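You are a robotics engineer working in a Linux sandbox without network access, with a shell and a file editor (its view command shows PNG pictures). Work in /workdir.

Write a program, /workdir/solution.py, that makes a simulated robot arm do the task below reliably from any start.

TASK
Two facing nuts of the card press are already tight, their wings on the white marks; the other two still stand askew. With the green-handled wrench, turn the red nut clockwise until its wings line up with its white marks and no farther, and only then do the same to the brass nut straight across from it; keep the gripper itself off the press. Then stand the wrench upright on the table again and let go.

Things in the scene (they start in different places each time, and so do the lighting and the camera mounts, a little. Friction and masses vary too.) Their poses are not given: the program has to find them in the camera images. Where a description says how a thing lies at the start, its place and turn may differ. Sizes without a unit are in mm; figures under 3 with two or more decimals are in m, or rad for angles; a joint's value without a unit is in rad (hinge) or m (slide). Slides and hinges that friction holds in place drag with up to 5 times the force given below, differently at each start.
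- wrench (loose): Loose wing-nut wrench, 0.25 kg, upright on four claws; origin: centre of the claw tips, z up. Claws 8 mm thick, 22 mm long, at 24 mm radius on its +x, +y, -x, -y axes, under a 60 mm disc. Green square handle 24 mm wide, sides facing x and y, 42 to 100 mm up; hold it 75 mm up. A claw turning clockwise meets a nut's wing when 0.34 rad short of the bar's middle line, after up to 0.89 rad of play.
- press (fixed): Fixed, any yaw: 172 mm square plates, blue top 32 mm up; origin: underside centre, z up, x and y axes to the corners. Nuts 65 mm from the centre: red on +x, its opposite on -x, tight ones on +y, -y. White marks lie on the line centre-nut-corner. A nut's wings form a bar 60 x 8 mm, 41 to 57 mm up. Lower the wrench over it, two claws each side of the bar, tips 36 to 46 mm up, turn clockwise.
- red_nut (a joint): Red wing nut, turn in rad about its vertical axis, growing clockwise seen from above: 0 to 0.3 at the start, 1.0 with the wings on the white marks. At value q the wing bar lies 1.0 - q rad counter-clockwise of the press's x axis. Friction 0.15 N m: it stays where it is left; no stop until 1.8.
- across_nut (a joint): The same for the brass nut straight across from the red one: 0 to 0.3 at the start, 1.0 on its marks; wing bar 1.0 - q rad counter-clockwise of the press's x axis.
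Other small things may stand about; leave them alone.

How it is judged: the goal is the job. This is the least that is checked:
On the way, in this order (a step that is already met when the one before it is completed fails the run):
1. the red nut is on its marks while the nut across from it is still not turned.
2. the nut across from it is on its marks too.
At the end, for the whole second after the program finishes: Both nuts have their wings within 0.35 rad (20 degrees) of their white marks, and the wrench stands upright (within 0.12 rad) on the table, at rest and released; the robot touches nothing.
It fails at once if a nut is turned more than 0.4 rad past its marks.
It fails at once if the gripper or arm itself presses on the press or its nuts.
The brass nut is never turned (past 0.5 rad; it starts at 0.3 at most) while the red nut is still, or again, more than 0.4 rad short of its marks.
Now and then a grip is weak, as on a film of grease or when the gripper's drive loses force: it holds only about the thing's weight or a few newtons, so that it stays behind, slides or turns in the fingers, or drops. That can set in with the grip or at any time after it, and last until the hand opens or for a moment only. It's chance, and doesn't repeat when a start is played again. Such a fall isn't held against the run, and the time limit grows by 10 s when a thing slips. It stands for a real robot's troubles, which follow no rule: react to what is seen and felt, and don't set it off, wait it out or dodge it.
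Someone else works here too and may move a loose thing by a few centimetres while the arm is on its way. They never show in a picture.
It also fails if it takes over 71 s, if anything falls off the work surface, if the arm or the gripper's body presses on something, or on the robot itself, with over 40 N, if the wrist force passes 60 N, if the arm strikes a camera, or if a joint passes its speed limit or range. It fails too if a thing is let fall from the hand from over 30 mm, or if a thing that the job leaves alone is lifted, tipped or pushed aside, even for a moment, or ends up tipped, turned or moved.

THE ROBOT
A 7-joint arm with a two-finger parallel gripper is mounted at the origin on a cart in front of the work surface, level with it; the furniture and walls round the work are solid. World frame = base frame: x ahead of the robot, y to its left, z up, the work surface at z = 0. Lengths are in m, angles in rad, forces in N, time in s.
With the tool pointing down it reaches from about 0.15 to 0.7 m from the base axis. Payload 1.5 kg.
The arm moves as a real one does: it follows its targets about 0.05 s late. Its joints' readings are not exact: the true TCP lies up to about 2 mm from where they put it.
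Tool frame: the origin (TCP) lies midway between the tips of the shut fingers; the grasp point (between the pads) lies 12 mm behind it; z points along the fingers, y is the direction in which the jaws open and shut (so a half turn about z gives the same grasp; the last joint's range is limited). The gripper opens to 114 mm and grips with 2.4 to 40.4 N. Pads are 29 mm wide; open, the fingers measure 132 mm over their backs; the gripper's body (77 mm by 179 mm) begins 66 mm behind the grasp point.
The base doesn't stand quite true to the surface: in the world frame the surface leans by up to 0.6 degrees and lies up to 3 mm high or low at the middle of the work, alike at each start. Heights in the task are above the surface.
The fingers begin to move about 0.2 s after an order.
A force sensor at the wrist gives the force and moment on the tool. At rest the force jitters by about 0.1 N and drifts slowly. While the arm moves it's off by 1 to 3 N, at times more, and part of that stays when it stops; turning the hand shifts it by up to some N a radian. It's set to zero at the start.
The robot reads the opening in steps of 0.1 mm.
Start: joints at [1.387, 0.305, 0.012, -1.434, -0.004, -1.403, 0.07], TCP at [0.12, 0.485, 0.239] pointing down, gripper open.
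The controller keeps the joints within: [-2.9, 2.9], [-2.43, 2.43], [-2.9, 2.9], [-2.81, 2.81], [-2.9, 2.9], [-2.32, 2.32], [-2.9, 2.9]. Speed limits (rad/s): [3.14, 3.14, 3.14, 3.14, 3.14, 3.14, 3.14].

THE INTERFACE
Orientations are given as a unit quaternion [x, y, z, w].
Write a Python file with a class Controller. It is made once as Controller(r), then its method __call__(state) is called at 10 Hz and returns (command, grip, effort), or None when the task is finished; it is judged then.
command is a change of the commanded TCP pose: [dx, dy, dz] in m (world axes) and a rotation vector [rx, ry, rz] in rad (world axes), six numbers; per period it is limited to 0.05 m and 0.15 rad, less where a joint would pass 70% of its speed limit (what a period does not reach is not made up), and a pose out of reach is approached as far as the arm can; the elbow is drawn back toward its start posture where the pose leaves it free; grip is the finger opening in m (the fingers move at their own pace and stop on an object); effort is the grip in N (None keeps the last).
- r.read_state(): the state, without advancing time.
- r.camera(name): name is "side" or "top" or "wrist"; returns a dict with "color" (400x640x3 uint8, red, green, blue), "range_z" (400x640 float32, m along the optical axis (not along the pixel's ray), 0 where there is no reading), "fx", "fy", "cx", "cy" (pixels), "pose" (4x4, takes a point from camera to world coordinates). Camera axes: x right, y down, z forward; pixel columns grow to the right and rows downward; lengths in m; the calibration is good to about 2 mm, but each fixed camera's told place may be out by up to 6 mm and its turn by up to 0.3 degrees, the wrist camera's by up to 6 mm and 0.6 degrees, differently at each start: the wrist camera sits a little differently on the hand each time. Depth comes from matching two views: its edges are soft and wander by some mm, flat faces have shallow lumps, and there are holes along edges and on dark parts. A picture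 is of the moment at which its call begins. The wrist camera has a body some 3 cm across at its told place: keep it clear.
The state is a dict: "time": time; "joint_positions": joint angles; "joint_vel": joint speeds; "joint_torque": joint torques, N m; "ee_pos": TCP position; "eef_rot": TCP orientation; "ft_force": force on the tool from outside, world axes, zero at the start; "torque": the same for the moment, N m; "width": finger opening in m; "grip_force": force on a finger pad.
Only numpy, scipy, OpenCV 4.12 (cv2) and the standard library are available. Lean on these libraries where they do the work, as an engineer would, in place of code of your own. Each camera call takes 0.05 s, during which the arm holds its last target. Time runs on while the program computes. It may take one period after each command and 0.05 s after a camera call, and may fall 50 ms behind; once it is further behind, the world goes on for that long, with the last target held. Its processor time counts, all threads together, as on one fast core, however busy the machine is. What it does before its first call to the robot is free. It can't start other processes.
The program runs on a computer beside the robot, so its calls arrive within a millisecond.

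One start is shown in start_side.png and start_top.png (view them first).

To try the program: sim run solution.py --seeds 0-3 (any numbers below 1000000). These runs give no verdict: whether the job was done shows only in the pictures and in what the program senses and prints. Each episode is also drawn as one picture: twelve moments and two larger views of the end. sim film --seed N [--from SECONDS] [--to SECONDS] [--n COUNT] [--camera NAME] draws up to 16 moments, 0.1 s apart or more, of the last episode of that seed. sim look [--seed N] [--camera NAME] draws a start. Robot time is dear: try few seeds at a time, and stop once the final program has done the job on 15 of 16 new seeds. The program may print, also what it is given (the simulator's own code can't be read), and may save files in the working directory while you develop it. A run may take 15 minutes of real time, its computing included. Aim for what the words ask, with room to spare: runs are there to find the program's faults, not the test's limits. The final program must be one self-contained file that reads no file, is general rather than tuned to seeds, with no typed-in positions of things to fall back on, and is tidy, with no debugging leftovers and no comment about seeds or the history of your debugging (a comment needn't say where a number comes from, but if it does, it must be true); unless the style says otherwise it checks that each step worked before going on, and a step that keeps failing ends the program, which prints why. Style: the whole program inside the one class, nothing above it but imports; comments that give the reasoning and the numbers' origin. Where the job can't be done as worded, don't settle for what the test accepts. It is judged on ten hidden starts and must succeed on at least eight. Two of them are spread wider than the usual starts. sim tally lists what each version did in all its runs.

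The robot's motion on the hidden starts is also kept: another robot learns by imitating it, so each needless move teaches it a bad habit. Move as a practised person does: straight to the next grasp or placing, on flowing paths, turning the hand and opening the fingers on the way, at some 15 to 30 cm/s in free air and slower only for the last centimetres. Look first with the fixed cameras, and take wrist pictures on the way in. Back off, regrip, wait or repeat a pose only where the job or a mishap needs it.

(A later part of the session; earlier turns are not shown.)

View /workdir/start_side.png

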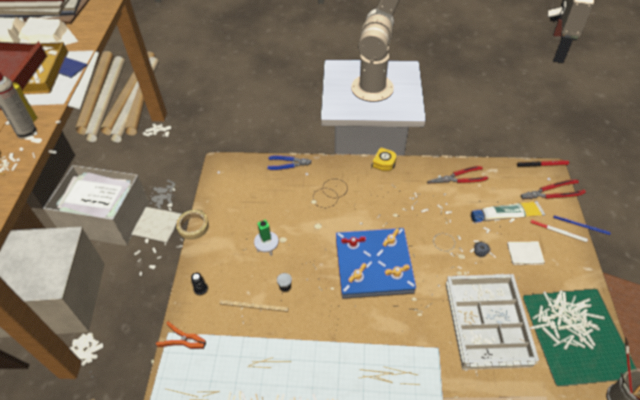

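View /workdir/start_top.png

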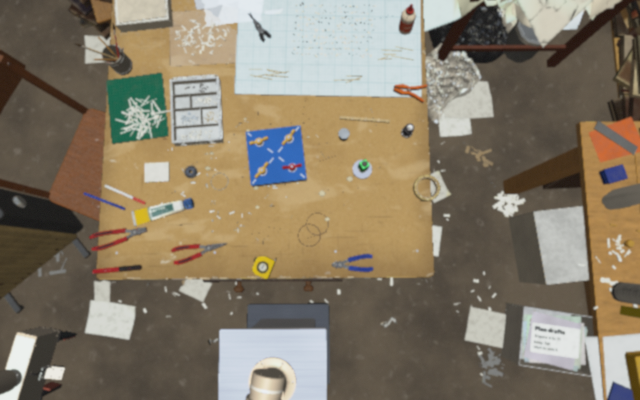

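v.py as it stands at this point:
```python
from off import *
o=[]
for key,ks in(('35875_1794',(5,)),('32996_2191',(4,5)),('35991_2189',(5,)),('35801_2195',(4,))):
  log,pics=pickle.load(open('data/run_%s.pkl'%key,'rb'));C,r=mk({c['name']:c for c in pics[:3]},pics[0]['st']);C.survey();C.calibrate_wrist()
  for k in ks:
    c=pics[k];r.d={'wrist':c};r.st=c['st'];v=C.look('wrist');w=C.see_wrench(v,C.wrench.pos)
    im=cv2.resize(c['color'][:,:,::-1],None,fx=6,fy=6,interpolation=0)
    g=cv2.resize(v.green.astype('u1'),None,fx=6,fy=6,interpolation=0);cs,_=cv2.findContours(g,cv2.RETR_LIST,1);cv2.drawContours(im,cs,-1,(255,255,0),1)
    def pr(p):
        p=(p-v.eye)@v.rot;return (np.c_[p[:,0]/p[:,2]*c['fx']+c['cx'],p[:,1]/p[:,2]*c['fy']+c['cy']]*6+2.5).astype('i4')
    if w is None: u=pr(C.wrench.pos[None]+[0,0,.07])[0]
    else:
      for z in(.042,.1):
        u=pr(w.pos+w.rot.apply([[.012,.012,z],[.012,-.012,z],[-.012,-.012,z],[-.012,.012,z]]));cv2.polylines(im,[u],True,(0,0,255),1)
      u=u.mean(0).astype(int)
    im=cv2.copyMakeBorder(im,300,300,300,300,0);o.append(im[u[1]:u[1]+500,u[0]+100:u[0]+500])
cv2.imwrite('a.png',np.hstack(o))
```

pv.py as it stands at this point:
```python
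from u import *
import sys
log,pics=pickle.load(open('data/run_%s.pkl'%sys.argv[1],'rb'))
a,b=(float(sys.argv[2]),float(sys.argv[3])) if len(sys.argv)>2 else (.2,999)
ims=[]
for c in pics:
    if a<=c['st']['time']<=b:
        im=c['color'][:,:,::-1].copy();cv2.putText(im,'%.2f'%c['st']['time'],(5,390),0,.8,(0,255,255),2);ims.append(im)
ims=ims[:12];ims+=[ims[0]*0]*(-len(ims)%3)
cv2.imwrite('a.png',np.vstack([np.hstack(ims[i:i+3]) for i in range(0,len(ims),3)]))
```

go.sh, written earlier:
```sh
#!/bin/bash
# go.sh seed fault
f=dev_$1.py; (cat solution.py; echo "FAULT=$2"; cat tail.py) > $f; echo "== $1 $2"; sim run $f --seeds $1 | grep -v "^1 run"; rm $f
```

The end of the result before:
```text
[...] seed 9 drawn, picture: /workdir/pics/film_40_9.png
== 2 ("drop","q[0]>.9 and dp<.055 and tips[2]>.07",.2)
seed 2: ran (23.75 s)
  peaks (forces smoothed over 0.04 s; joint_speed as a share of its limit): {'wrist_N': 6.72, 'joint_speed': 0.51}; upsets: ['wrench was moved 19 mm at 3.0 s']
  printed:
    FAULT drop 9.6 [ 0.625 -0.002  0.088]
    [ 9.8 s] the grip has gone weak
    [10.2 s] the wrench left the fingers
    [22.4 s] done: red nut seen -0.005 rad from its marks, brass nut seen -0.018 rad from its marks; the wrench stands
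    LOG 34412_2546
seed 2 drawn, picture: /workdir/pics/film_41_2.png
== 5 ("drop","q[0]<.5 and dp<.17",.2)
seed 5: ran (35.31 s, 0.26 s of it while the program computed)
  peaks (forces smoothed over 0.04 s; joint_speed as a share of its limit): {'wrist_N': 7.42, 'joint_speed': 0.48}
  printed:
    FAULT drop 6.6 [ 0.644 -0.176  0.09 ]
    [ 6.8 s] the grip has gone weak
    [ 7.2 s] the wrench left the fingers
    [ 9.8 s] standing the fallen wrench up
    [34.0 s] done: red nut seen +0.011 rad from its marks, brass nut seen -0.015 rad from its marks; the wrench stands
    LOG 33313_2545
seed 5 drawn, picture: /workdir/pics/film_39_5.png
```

```bash
cd /workdir; sim run solution.py --seeds 100-107
```

```text
seed 100: ran (19.15 s)
  peaks (forces smoothed over 0.04 s; joint_speed as a share of its limit): {'wrist_N': 7.02, 'joint_speed': 0.35}
  printed:
    [17.8 s] done: red nut seen +0.018 rad from its marks, brass nut seen -0.010 rad from its marks; the wrench stands
seed 101: ran (19.4 s)
  peaks (forces smoothed over 0.04 s; joint_speed as a share of its limit): {'wrist_N': 6.54, 'joint_speed': 0.43}
  printed:
    [18.1 s] done: red nut seen -0.041 rad from its marks, brass nut seen -0.043 rad from its marks; the wrench stands
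seed 102: ran (21.0 s)
  peaks (forces smoothed over 0.04 s; joint_speed as a share of its limit): {'wrist_N': 7.35, 'joint_speed': 0.49}; upsets: ['wrench was moved 26 mm at 3.2 s']
  printed:
    [19.6 s] done: red nut seen +0.009 rad from its marks, brass nut seen -0.008 rad from its marks; the wrench stands
seed 103: ran (21.8 s)
  peaks (forces smoothed over 0.04 s; joint_speed as a share of its limit): {'wrist_N': 8.71, 'joint_speed': 0.46}; upsets: ['wrench was moved 18 mm at 3.2 s']
  printed:
    [20.4 s] done: red nut seen -0.005 rad from its marks, brass nut seen -0.016 rad from its marks; the wrench stands
seed 104: ran (19.45 s)
  peaks (forces smoothed over 0.04 s; joint_speed as a share of its limit): {'wrist_N': 9.17, 'joint_speed': 0.58}
  printed:
    [18.1 s] done: red nut seen +0.013 rad from its marks, brass nut seen -0.008 rad from its marks; the wrench stands
seed 105: ran (21.15 s)
  peaks (forces smoothed over 0.04 s; joint_speed as a share of its limit): {'wrist_N': 7.71, 'joint_speed': 0.35}; upsets: ['wrench was moved 29 mm at 3.3 s']
  printed:
    [19.8 s] done: red nut seen +0.007 rad from its marks, brass nut seen +0.032 rad from its marks; the wrench stands
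seed 106: ran (20.35 s)
  peaks (forces smoothed over 0.04 s; joint_speed as a share of its limit): {'wrist_N': 8.68, 'joint_speed': 0.51}
  printed:
    [19.0 s] done: red nut seen +0.011 rad from its marks, brass nut seen +0.005 rad from its marks; the wrench stands
seed 107: ran (21.0 s)
  peaks (forces smoothed over 0.04 s; joint_speed as a share of its limit): {'wrist_N': 7.38, 'joint_speed': 0.41}
  printed:
    [19.6 s] done: red nut seen -0.034 rad from its marks, brass nut seen -0.012 rad from its marks; the wrench stands
seed 100 drawn, picture: /workdir/pics/film_49_100.png
seed 101 drawn, picture: /workdir/pics/film_49_101.png
seed 102 drawn, picture: /workdir/pics/film_49_102.png
seed 103 drawn, picture: /workdir/pics/film_49_103.png
seed 104 drawn, picture: /workdir/pics/film_49_104.png
seed 105 drawn, picture: /workdir/pics/film_49_105.png
seed 106 drawn, picture: /workdir/pics/film_49_106.png
seed 107 drawn, picture: /workdir/pics/film_49_107.png
8 run
```

View /workdir/pics/film_49_105.png

```bash
cd /workdir; sim run solution.py --seeds 108-115 | grep -v drawn
```

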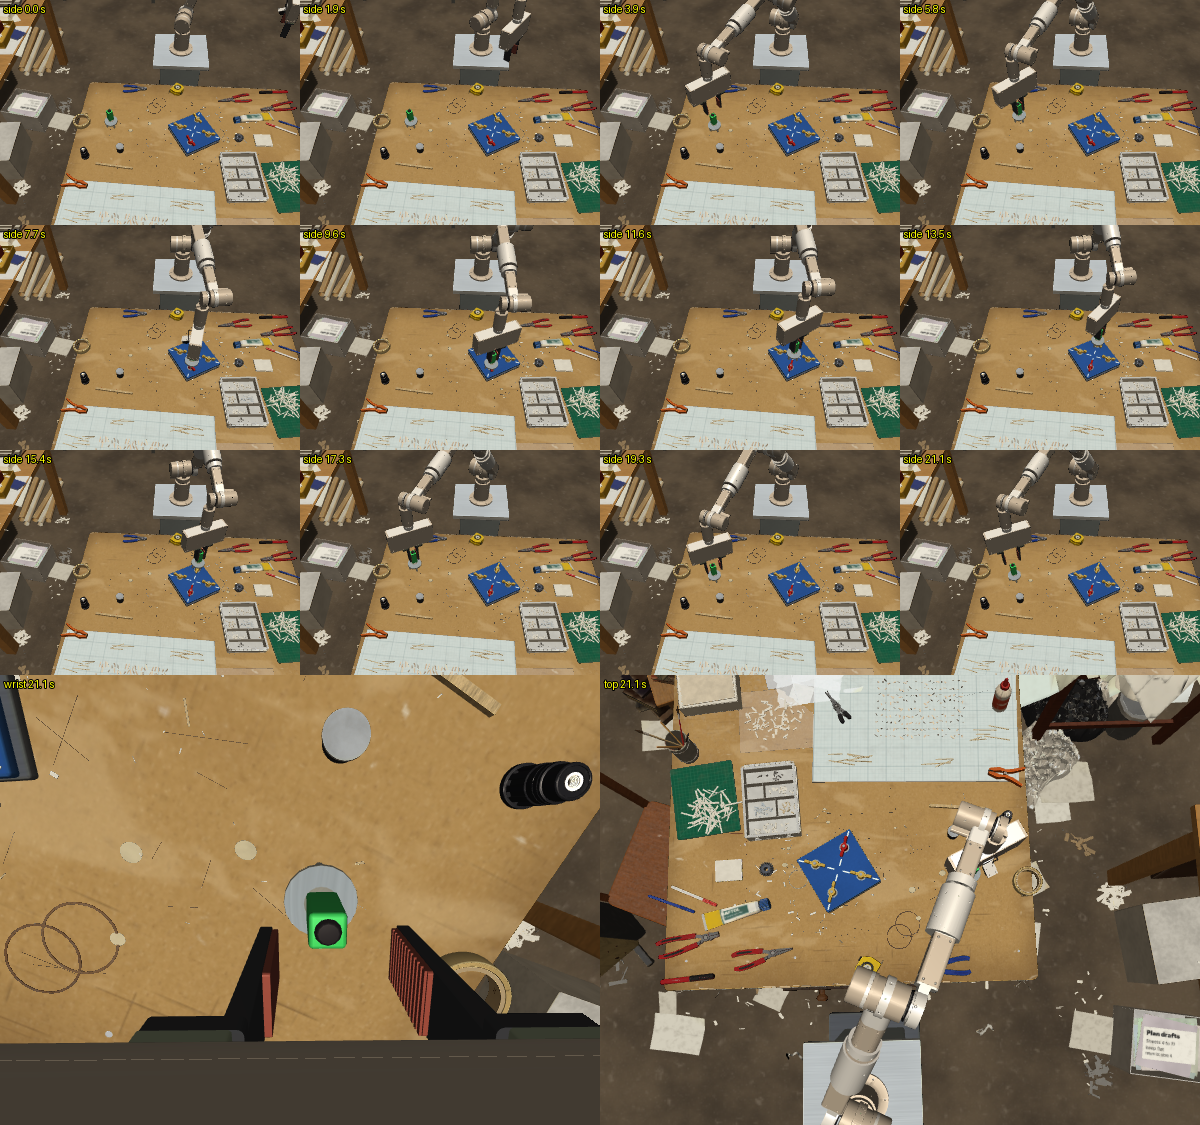

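```text
seed 108: ran (20.9 s)
  peaks (forces smoothed over 0.04 s; joint_speed as a share of its limit): {'wrist_N': 7.07, 'joint_speed': 0.35}; upsets: ['wrench was moved 27 mm at 3.1 s']
  printed:
    [19.6 s] done: red nut seen -0.020 rad from its marks, brass nut seen +0.036 rad from its marks; the wrench stands
seed 109: ran (19.5 s)
  peaks (forces smoothed over 0.04 s; joint_speed as a share of its limit): {'wrist_N': 6.66, 'joint_speed': 0.48}
  printed:
    [18.1 s] done: red nut seen +0.031 rad from its marks, brass nut seen -0.003 rad from its marks; the wrench stands
seed 110: ran (19.6 s)
  peaks (forces smoothed over 0.04 s; joint_speed as a share of its limit): {'wrist_N': 6.67, 'joint_speed': 0.53}
  printed:
    [18.2 s] done: red nut seen +0.020 rad from its marks, brass nut seen +0.004 rad from its marks; the wrench stands
seed 111: ran (20.7 s)
  peaks (forces smoothed over 0.04 s; joint_speed as a share of its limit): {'wrist_N': 7.57, 'joint_speed': 0.41}
  printed:
    [19.4 s] done: red nut seen -0.022 rad from its marks, brass nut seen -0.041 rad from its marks; the wrench stands
seed 112: ran (19.75 s)
  peaks (forces smoothed over 0.04 s; joint_speed as a share of its limit): {'wrist_N': 7.03, 'joint_speed': 0.42}
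  printed:
    [18.4 s] done: red nut seen +0.008 rad from its marks, brass nut seen -0.004 rad from its marks; the wrench stands
seed 113: ran (20.2 s)
  peaks (forces smoothed over 0.04 s; joint_speed as a share of its limit): {'wrist_N': 6.86, 'joint_speed': 0.46}
  printed:
    [18.9 s] done: red nut seen -0.014 rad from its marks, brass nut seen -0.003 rad from its marks; the wrench stands
seed 114: ran (20.3 s)
  peaks (forces smoothed over 0.04 s; joint_speed as a share of its limit): {'wrist_N': 7.12, 'joint_speed': 0.42}
  printed:
    [18.9 s] done: red nut seen -0.036 rad from its marks, brass nut seen -0.010 rad from its marks; the wrench stands
seed 115: ran (20.6 s)
  peaks (forces smoothed over 0.04 s; joint_speed as a share of its limit): {'wrist_N': 7.76, 'joint_speed': 0.45}
  printed:
    [19.2 s] done: red nut seen +0.015 rad from its marks, brass nut seen +0.077 rad from its marks; the wrench stands
8 run
```

```bash
cd /workdir; cat > v.py <<'E'
import cv2,glob,numpy as np
o=[]
for s in range(100,116):
    im=cv2.imread(sorted(glob.glob(f'pics/film_*_{s}.png'))[-1]);top=im[675:,600:];wr=im[675:,:600]
    h=cv2.cvtColor(top,cv2.COLOR_BGR2HSV);m=((h[...,0]>98)&(h[...,0]<120)&(h[...,1]>130)).astype('u1')
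    n,l,st,c=cv2.connectedComponentsWithStats(m);k=1+st[1:,4].argmax();x,y=c[k].astype(int)
    t=cv2.resize(top[y-52:y+52,x-52:x+52],(330,330),interpolation=cv2.INTER_CUBIC);cv2.putText(t,str(s),(4,24),0,.8,(0,0,0),2)
    o.append(np.hstack([t,cv2.resize(wr[120:340,270:370],(150,330))]))
cv2.imwrite('a.png',np.vstack([np.hstack(o[i:i+4]) for i in range(0,16,4)]))
E
python v.py; sim tally | tail -8
```

View /workdir/a.png

```text
version 19, dev_1.py: 1 runs, on seeds 1; peak wrist force 7 N, highest fall 16 mm, largest shift of a thing to be left alone 0 mm
version 20, dev_4.py: 1 runs, on seeds 4; peak wrist force 9 N, highest fall 0 mm, largest shift of a thing to be left alone 0 mm
version 21, dev_9.py: 1 runs, on seeds 9; peak wrist force 7 N, highest fall 0 mm, largest shift of a thing to be left alone 0 mm
version 22, dev_6.py: 1 runs, on seeds 6; peak wrist force 7 N, highest fall 30 mm, largest shift of a thing to be left alone 51 mm
version 23, dev_9.py: 1 runs, on seeds 9; peak wrist force 19 N, highest fall 0 mm, largest shift of a thing to be left alone 0 mm
version 24, dev_2.py: 1 runs, on seeds 2; peak wrist force 7 N, highest fall 37 mm, largest shift of a thing to be left alone 0 mm
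version 25, dev_5.py: 1 runs, on seeds 5; peak wrist force 7 N, highest fall 36 mm, largest shift of a thing to be left alone 0 mm
version 26, solution.py as it stands: 16 runs, on seeds 100-115; peak wrist force 9 N, highest fall 0 mm, largest shift of a thing to be left alone 0 mm
```

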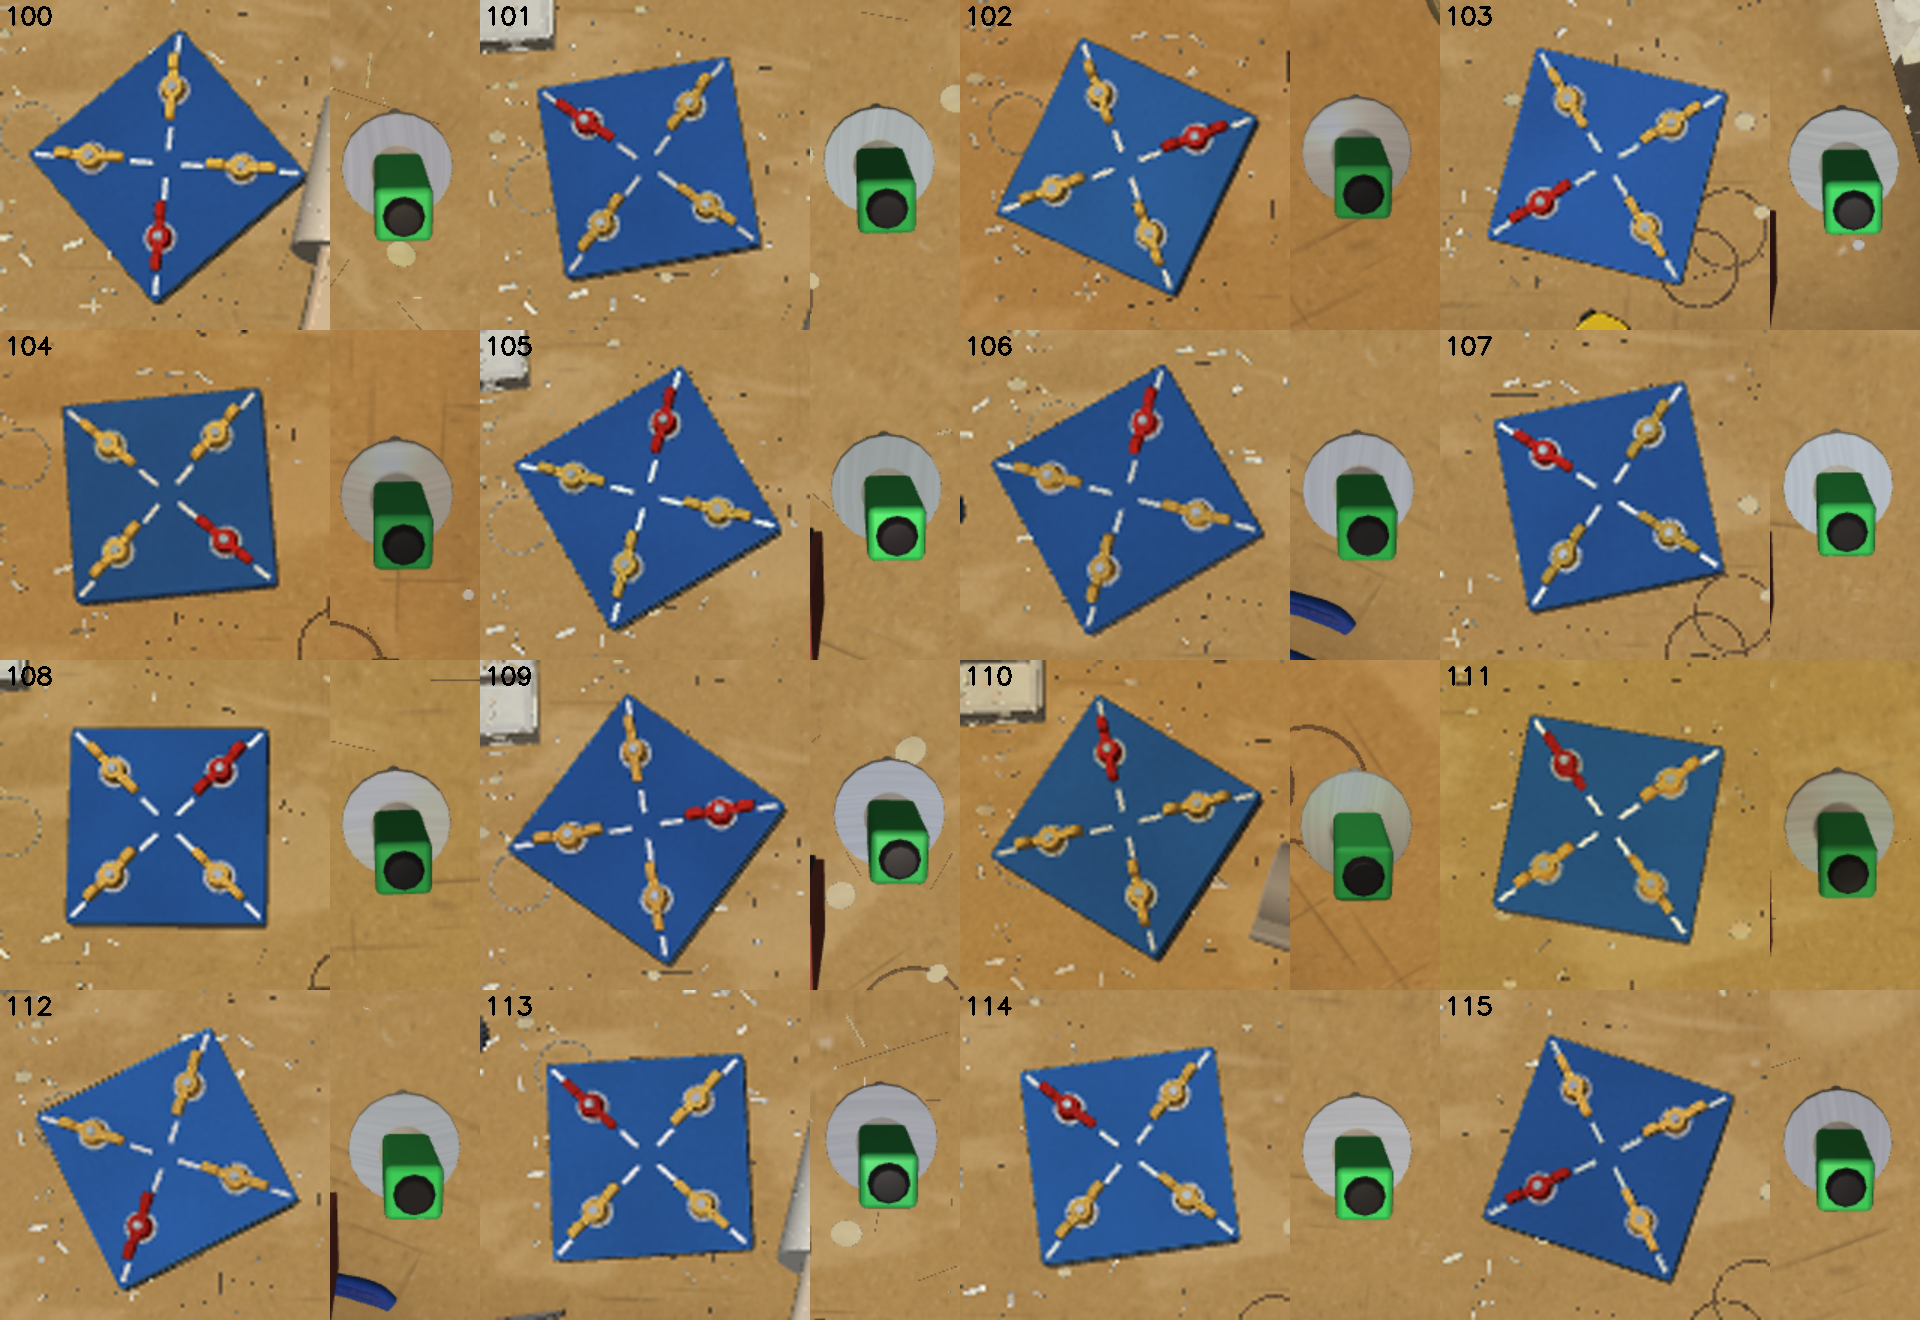

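```bash
cd /workdir; sim tally | cut -c1-190; python pv.py 34103_2190 6 19; sim film --seed 6 --from 8.5 --to 16 --n 16 --camera side
```

View /workdir/a.png

```text
versions 1-14: 30 runs
version 15, dev_6.py: 1 runs, on seeds 6; peak wrist force 7 N, highest fall 30 mm, largest shift of a thing to be left alone 51 mm
version 16, dev_3.py: 1 runs, on seeds 3; peak wrist force 6 N, highest fall 37 mm, largest shift of a thing to be left alone 0 mm
version 17, dev_8.py: 1 runs, on seeds 8; peak wrist force 8 N, highest fall 43 mm, largest shift of a thing to be left alone 0 mm
version 18, dev_7.py: 1 runs, on seeds 7; peak wrist force 8 N, highest fall 57 mm, largest shift of a thing to be left alone 0 mm
version 19, dev_1.py: 1 runs, on seeds 1; peak wrist force 7 N, highest fall 16 mm, largest shift of a thing to be left alone 0 mm
version 20, dev_4.py: 1 runs, on seeds 4; peak wrist force 9 N, highest fall 0 mm, largest shift of a thing to be left alone 0 mm
version 21, dev_9.py: 1 runs, on seeds 9; peak wrist force 7 N, highest fall 0 mm, largest shift of a thing to be left alone 0 mm
version 22, dev_6.py: 1 runs, on seeds 6; peak wrist force 7 N, highest fall 30 mm, largest shift of a thing to be left alone 51 mm
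version 23, dev_9.py: 1 runs, on seeds 9; peak wrist force 19 N, highest fall 0 mm, largest shift of a thing to be left alone 0 mm
version 24, dev_2.py: 1 runs, on seeds 2; peak wrist force 7 N, highest fall 37 mm, largest shift of a thing to be left alone 0 mm
version 25, dev_5.py: 1 runs, on seeds 5; peak wrist force 7 N, highest fall 36 mm, largest shift of a thing to be left alone 0 mm
version 26, solution.py as it stands: 16 runs, on seeds 100-115; peak wrist force 9 N, highest fall 0 mm, largest shift of a thing to be left alone 0 mm
picture: /workdir/pics/part_3_6.png
```

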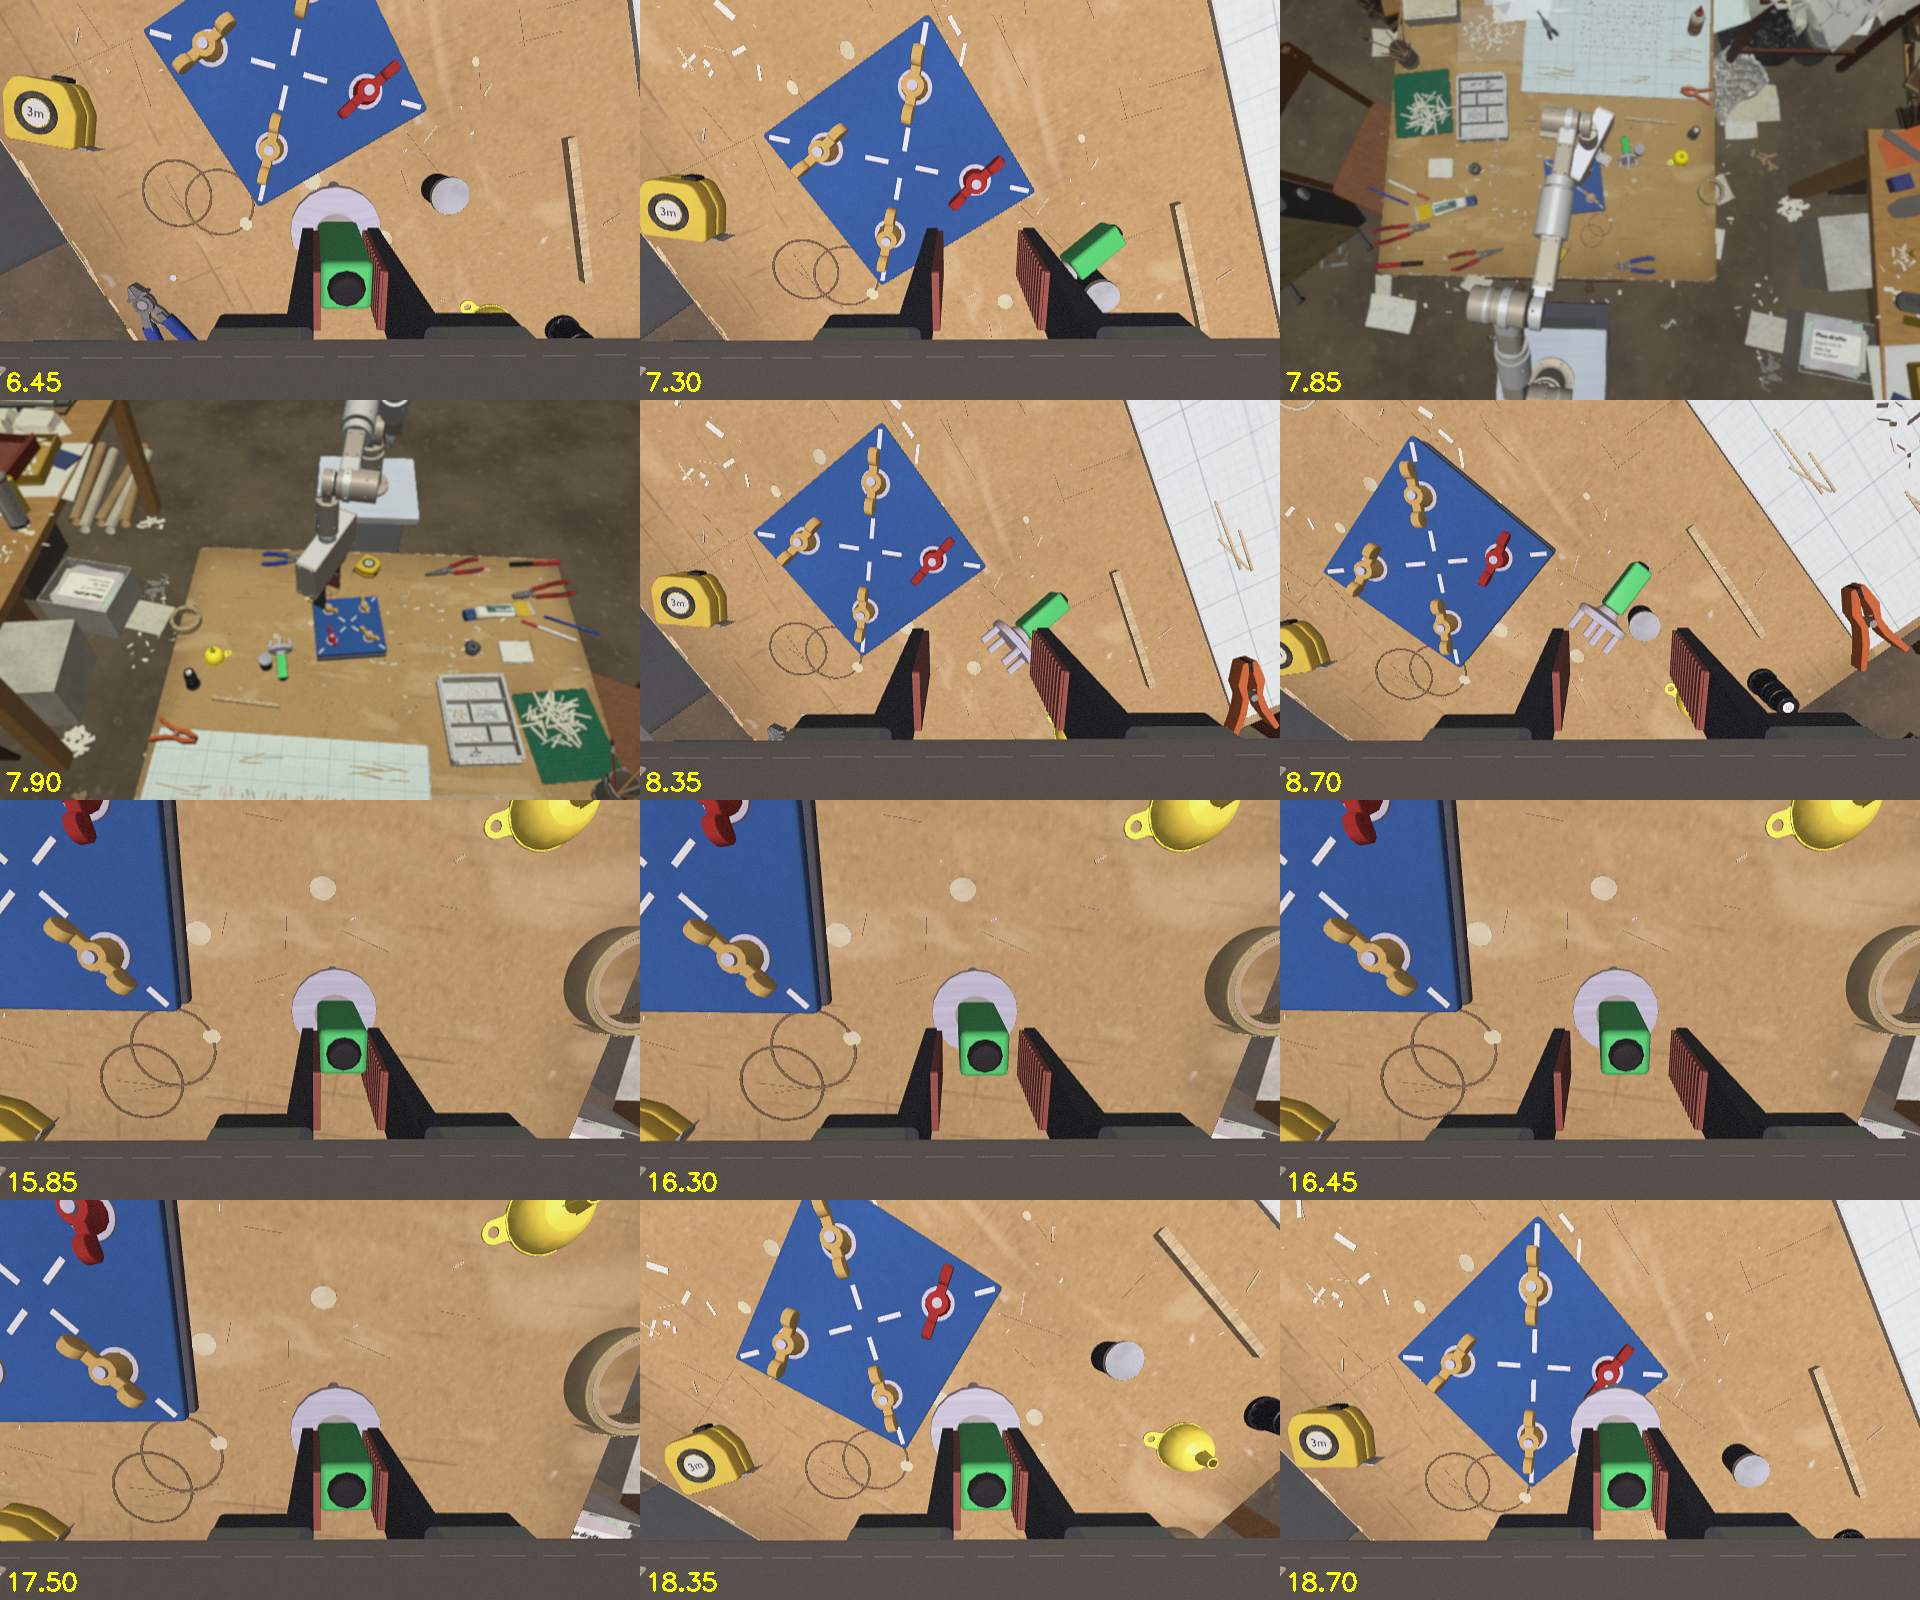

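```bash
cd /workdir; mkdir -p /tmp/scratch; mv cap.py dev.py ed.py go.sh keep.py off*.py o[0-9] pl.py pv.py tail.py u.py v*.py a.png b.png data /tmp/scratch/; rm -rf __pycache__; ls; grep -nE "open\(|seed|debug|pickle" solution.py; wc -l solution.py; sim tally | tail -1
```

```text
pics
solution.py
start_side.png
start_top.png
969 solution.py
version 26, solution.py as it stands: 16 runs, on seeds 100-115; peak wrist force 9 N, highest fall 0 mm, largest shift of a thing to be left alone 0 mm
```

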